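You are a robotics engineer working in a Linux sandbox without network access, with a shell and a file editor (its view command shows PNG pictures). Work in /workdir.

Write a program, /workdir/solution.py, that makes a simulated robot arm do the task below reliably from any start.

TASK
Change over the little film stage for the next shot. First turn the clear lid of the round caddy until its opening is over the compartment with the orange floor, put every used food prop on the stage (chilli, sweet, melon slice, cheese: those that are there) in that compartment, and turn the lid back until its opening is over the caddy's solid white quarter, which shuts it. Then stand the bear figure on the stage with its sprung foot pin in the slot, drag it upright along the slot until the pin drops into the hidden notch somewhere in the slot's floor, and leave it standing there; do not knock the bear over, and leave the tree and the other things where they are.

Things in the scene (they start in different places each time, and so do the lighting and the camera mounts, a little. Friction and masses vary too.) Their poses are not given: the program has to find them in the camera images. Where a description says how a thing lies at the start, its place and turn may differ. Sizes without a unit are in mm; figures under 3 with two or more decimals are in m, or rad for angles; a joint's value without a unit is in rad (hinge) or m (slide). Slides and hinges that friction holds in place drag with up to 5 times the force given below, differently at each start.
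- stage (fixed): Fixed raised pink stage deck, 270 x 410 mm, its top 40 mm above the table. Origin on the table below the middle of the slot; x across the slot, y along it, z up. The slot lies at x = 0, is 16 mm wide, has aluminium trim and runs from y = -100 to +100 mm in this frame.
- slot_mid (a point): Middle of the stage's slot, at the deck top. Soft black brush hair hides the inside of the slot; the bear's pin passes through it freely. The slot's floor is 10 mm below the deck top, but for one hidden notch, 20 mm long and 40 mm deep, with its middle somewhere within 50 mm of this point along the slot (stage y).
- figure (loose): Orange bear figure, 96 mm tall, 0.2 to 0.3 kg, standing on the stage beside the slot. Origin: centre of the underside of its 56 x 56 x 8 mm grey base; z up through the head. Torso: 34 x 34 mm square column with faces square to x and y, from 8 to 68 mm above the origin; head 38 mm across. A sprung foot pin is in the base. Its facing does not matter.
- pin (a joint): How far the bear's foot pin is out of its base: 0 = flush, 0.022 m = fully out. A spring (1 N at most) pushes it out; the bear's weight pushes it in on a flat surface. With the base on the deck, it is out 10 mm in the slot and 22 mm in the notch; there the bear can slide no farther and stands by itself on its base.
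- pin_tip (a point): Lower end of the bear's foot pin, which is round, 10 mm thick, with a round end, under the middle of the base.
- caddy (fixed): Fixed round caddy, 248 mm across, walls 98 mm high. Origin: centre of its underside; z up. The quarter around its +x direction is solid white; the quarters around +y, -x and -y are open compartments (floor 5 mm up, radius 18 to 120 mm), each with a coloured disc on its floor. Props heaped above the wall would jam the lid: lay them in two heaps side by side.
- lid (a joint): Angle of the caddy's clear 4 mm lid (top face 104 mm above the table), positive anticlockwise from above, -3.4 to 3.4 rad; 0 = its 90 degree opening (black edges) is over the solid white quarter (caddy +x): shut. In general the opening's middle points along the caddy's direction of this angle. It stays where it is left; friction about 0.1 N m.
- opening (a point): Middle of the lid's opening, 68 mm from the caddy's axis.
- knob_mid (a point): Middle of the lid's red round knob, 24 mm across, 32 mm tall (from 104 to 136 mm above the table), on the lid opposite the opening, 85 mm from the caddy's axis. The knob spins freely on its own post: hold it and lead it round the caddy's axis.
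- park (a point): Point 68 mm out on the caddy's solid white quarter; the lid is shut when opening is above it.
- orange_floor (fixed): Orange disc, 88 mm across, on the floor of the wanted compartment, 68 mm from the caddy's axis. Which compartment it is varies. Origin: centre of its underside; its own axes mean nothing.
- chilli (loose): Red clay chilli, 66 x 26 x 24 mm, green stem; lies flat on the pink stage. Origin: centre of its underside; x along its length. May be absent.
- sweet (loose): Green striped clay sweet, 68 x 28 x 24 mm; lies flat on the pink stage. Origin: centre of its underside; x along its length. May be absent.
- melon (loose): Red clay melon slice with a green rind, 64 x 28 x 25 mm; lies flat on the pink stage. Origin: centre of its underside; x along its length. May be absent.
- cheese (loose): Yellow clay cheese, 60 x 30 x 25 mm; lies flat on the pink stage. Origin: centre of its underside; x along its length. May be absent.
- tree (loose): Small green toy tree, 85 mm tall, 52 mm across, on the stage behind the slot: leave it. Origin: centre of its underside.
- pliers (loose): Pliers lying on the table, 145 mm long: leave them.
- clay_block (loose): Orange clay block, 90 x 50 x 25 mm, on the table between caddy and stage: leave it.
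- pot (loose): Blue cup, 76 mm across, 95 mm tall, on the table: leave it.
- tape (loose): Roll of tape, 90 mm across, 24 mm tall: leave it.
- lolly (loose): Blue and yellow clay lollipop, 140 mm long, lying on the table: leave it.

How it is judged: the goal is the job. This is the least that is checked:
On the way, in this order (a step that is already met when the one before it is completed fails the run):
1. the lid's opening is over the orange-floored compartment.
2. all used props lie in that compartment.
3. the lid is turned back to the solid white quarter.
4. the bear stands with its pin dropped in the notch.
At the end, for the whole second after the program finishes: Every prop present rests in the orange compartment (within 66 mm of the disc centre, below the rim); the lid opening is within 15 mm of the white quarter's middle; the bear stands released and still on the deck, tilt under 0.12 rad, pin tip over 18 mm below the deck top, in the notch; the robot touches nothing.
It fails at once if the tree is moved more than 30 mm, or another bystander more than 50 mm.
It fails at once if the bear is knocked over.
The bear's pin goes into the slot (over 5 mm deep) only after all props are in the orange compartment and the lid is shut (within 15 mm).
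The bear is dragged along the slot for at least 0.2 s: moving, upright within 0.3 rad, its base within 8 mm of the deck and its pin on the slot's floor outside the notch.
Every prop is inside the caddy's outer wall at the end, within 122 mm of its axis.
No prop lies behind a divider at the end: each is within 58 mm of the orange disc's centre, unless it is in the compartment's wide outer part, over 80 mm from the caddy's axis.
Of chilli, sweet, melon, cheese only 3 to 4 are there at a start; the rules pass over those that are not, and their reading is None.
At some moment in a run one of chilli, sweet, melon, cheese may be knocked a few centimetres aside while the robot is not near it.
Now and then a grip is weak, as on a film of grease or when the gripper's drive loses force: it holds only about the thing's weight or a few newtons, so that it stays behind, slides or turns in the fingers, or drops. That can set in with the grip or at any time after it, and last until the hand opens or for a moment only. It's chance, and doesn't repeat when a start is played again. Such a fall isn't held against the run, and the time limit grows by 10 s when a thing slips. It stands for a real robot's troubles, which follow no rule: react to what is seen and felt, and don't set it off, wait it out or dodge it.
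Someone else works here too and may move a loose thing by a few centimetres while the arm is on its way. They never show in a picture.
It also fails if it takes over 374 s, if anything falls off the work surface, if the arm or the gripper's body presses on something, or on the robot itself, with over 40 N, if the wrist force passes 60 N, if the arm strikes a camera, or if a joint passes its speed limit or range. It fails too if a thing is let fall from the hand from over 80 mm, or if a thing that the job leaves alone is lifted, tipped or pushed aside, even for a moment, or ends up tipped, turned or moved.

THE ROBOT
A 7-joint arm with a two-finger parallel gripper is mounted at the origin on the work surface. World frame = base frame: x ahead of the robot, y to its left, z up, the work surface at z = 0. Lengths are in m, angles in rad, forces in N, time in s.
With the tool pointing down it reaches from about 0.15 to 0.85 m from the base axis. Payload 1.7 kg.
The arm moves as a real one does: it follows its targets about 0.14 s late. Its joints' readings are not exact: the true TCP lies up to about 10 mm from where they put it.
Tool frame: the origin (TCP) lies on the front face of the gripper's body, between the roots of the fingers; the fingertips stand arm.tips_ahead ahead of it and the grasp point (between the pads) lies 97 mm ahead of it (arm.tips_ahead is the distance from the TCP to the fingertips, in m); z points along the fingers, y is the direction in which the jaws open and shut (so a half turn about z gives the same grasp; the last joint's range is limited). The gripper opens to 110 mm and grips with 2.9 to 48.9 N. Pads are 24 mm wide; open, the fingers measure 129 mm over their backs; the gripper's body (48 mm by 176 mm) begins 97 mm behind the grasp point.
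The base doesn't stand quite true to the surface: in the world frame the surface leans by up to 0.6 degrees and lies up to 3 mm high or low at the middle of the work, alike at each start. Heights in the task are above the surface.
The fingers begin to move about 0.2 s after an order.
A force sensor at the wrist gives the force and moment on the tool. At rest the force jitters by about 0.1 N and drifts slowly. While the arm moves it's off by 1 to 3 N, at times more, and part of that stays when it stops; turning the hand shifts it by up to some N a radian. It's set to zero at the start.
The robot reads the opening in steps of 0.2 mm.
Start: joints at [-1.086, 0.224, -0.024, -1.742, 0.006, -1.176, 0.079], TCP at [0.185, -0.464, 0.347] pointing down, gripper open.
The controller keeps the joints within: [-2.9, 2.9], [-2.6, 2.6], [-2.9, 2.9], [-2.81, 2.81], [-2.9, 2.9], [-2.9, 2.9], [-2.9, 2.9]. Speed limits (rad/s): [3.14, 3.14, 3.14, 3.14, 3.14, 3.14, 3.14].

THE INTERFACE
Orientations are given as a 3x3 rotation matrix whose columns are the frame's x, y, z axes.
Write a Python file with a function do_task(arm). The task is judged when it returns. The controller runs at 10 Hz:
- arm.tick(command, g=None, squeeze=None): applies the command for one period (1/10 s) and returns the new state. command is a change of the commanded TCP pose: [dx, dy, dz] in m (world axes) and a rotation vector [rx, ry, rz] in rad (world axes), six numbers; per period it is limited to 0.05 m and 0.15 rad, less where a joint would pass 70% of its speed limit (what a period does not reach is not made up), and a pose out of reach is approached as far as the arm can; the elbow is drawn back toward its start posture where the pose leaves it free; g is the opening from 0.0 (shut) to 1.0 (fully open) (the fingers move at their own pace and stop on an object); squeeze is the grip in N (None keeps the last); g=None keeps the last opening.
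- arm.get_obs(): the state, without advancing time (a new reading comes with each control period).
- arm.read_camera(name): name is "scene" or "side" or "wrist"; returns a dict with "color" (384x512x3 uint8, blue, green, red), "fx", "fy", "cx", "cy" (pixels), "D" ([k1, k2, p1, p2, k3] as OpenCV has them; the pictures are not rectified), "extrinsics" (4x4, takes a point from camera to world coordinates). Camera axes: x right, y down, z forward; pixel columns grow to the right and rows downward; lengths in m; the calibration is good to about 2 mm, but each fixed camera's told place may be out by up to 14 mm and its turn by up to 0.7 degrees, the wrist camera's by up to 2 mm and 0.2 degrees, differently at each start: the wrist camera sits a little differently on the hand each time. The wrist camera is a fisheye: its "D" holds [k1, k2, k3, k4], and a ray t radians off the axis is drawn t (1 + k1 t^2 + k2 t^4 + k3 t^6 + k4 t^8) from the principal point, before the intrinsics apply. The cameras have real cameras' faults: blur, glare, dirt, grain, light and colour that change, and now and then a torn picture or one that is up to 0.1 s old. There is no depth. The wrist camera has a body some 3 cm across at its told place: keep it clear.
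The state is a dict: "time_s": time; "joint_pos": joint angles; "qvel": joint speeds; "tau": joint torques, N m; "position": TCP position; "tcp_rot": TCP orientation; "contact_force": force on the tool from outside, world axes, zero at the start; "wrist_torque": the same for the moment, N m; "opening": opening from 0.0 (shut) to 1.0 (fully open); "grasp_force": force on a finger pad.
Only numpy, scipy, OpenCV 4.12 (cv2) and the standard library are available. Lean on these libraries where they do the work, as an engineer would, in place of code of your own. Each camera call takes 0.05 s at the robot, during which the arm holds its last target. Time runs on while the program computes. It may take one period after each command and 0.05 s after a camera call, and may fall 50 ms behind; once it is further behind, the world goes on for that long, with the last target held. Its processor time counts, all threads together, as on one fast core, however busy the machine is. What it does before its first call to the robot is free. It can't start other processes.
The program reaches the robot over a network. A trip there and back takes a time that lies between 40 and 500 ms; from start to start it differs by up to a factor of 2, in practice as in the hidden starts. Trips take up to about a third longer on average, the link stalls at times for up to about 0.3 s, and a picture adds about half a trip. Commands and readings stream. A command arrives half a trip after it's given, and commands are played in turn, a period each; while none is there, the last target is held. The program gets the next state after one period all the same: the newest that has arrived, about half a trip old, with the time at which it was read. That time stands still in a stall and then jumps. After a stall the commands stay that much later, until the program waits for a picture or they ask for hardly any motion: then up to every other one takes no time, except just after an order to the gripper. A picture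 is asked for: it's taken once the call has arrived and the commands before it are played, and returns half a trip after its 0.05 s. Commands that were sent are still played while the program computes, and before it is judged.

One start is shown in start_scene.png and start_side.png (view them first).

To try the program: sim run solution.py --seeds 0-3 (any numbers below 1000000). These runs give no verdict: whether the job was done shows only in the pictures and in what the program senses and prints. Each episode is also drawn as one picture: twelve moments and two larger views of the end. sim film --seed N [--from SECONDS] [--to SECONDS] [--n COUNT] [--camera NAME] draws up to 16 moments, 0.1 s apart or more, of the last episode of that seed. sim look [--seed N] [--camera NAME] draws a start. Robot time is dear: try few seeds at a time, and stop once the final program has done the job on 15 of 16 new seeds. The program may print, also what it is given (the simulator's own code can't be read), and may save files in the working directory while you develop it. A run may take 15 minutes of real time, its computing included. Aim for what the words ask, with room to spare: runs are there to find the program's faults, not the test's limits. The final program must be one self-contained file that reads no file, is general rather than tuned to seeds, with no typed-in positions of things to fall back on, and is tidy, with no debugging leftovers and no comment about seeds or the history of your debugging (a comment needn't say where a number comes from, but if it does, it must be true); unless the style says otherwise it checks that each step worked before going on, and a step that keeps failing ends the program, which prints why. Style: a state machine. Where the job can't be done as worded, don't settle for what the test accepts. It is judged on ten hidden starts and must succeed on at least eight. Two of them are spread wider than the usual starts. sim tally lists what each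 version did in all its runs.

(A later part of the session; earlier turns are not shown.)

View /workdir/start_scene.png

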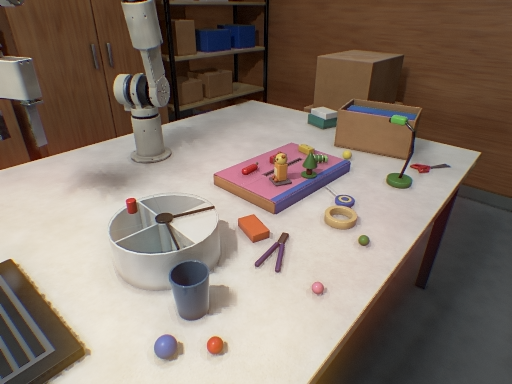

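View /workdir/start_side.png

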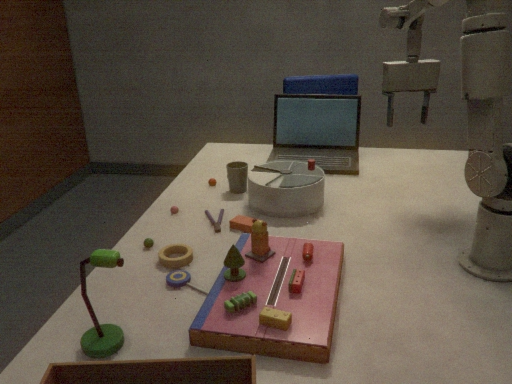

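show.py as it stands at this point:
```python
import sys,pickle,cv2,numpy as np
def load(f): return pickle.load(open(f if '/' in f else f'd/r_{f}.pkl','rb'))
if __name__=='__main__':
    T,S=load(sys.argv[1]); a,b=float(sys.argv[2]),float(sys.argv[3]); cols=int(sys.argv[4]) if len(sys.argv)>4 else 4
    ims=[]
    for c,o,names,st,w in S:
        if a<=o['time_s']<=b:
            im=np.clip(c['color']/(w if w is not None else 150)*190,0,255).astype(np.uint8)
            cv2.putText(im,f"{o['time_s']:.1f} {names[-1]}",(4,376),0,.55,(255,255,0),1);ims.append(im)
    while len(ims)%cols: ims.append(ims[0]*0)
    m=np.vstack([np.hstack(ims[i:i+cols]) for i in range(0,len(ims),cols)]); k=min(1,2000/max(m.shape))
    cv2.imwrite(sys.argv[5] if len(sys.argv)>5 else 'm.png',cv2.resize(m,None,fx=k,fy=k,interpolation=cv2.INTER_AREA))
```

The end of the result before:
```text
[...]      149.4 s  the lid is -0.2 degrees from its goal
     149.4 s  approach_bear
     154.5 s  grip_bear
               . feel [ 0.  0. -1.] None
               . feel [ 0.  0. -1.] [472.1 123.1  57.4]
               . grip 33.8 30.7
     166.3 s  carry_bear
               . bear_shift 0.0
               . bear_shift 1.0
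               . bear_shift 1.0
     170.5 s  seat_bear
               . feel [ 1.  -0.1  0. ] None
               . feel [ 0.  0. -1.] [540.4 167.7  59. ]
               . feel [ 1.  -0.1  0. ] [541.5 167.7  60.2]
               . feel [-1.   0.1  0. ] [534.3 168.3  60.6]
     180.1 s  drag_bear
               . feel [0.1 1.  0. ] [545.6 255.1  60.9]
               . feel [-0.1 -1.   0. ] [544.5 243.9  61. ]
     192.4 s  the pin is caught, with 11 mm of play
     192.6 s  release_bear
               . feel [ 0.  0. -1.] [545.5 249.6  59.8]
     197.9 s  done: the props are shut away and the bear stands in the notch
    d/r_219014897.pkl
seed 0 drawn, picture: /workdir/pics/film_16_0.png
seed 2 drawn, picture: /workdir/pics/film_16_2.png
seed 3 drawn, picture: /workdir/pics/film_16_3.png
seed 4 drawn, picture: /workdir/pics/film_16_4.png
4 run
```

```bash
cd /workdir; python3 show.py 219157032 60 187 4; python3 show.py 219050897 30 210 5 m2.png
```

View /workdir/m.png

View /workdir/m2.png

View /workdir/pics/film_16_3.png

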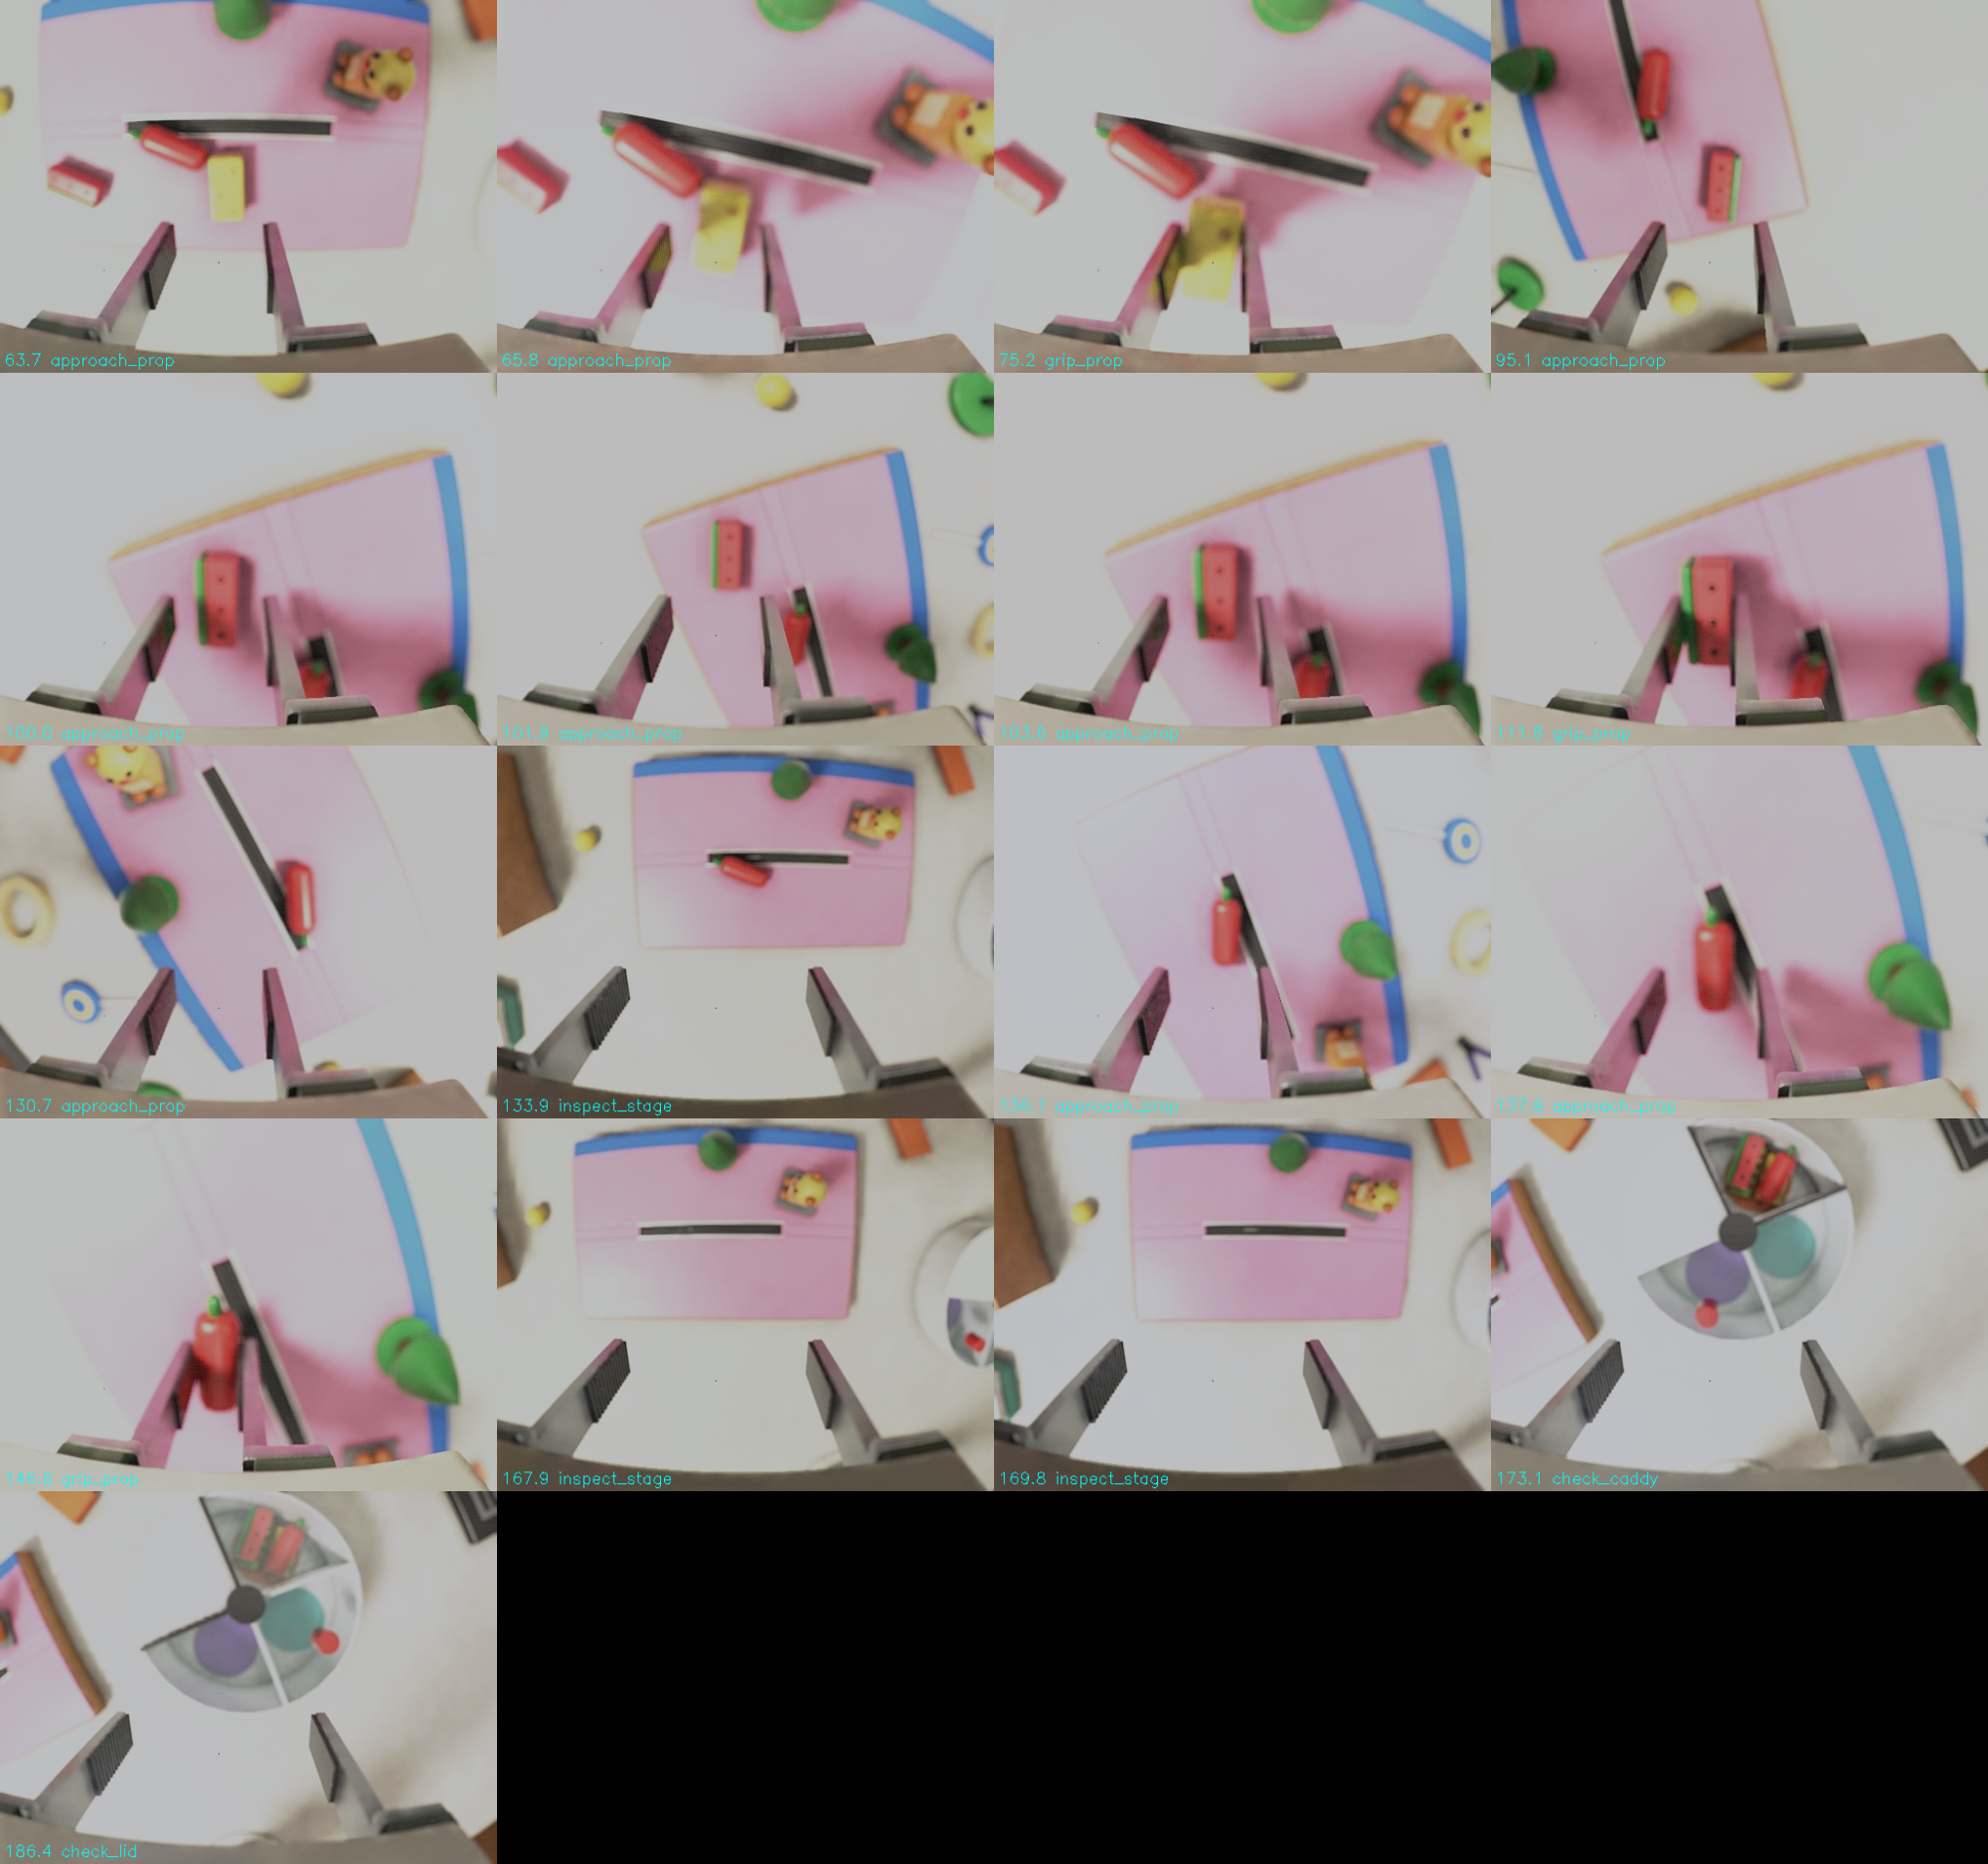

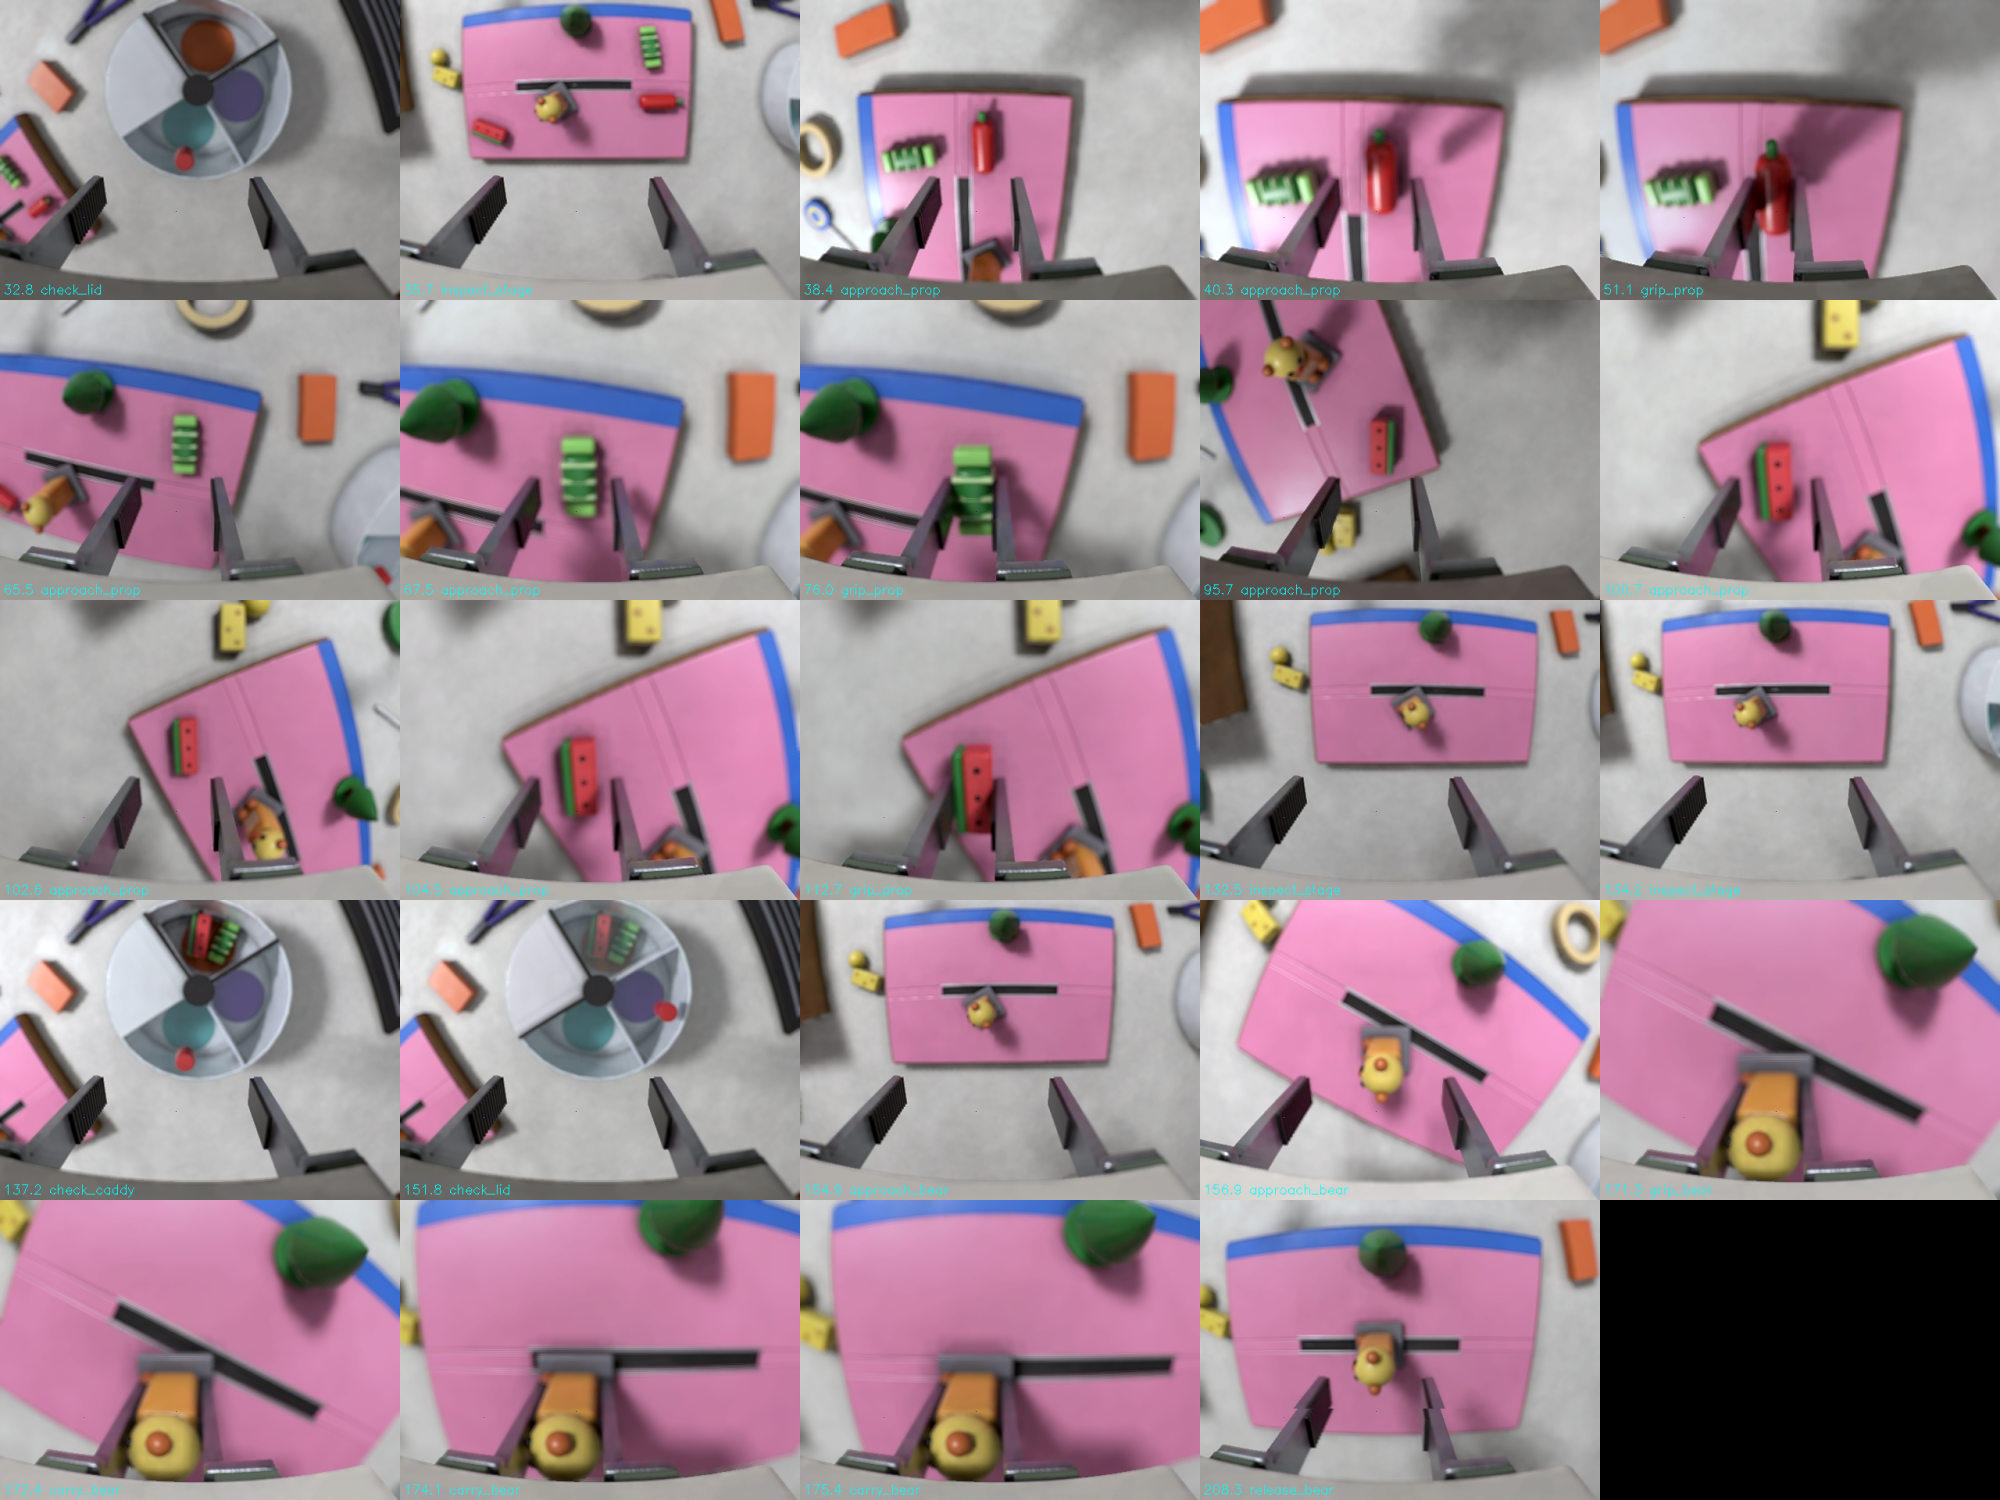

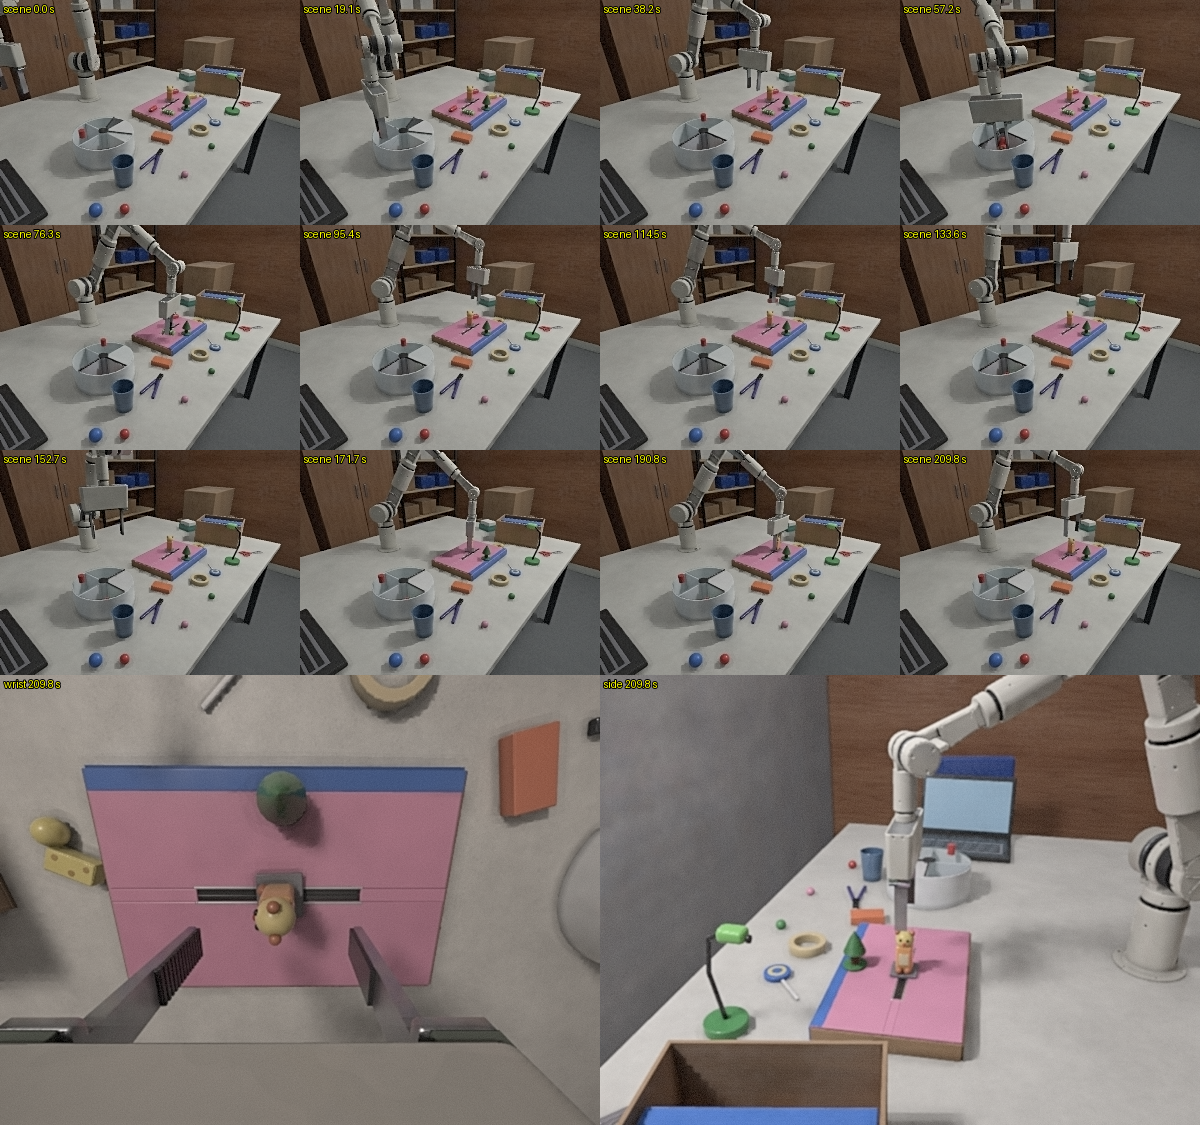

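```bash
cd /workdir; cat > t4.py <<'E'
import glob,numpy as np,cv2
from show import load
R=[]
for f in sorted(glob.glob('d/r_*')):
    T,S=load(f)
    q=np.array([t[0]['joint_pos'] for t in T]);P=np.array([t[0]['position'] for t in T]);yaw=np.unwrap([np.arctan2(t[0]['tcp_rot'][1,0],t[0]['tcp_rot'][0,0]) for t in T])
    off=q[:,6]-(np.arctan2(P[:,1],P[:,0])-yaw); print(f,off.min().round(2),off.max().round(2),q.min(0).round(1),q.max(0).round(1))
    tt=np.array([t[0]['time_s'] for t in T]);E=[]
    for c,o,n,st,w in S:
        k=np.searchsorted(tt,o['time_s'])-1;E.append((np.linalg.norm(o['position']-[0,0,.1087]-T[k][3])*1e3,abs(o['qvel']).max()))
        g=cv2.blur(c['color'].astype(np.float32),(5,1));d=(np.diff(g,axis=0)**2).mean(axis=(1,2))
        r=d[2:-2]/np.maximum.reduce([d[:-4],d[1:-3],d[3:-1],d[4:]]);R.append((r.max(),r.argmax()+2,f,o['time_s'],c['color']))
    print(np.max(E,0),np.median(E,0))
R.sort(key=lambda x:-x[0]);print(len(R),[(round(float(r[0]),2),int(r[1])) for r in R[:24]])
cv2.imwrite('m.png',np.vstack([np.hstack([cv2.convertScaleAbs(r[4],alpha=1.4) for r in R[i:i+4]]) for i in (0,4,8)]))
E
python3 t4.py
```

View /workdir/m.png

```text
d/r_218283221.pkl -0.07 0.21 [-1.1 -0.1 -0.3 -2.1 -0.2 -1.6 -1.4] [ 0.6  0.6  0.4 -1.4  0.2 -0.7  2.6]
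[0.68360421 0.04015273] [0.34536359 0.0084418 ]
d/r_218513867.pkl 0.07 0.15 [-1.1 -0.1 -0.  -2.  -0.1 -1.6 -1.3] [ 0.6  0.4  0.4 -1.5  0.  -0.7  0.3]
[0.54443032 0.02745195] [0.19788998 0.00134973]
d/r_219014897.pkl -0.07 0.17 [-1.1 -0.1 -0.3 -2.  -0.1 -1.6 -1.4] [ 0.6  0.8  0.4 -1.3  0.2 -0.7  2.3]
[0.72871073 0.05733925] [0.34389093 0.0080855 ]
d/r_219050897.pkl -0.06 0.23 [-1.1 -0.1 -0.3 -1.9 -0.2 -1.6 -1.8] [ 0.7  0.8  0.4 -1.2  0.2 -0.8  2.7]
[0.80551185 0.03024214] [0.38104018 0.00850029]
d/r_219059491.pkl -0.05 0.19 [-1.1 -0.1 -0.4 -2.1 -0.1 -1.6 -1.4] [ 0.4  0.7  0.4 -1.3  0.1 -0.6  2. ]
[0.68451741 0.04442959] [0.35657055 0.01062743]
d/r_219157032.pkl -0.08 0.25 [-1.1 -0.1 -0.4 -2.1 -0.2 -1.6 -1.7] [ 0.7  0.6  0.5 -1.4  0.2 -0.7  2.7]
[0.78008462 0.0300029 ] [0.36032039 0.00617616]
175 [(51.13, 266), (4.67, 319), (4.62, 318), (4.28, 189), (4.03, 38), (3.92, 318), (3.91, 265), (3.9, 237), (3.79, 109), (3.75, 303), (3.7, 286), (3.62, 318), (3.6, 286), (3.58, 303), (3.41, 362), (3.36, 277), (3.33, 110), (3.33, 109), (3.23, 335), (3.12, 110), (3.12, 294), (3.03, 322), (3.01, 303), (2.99, 322)]
```

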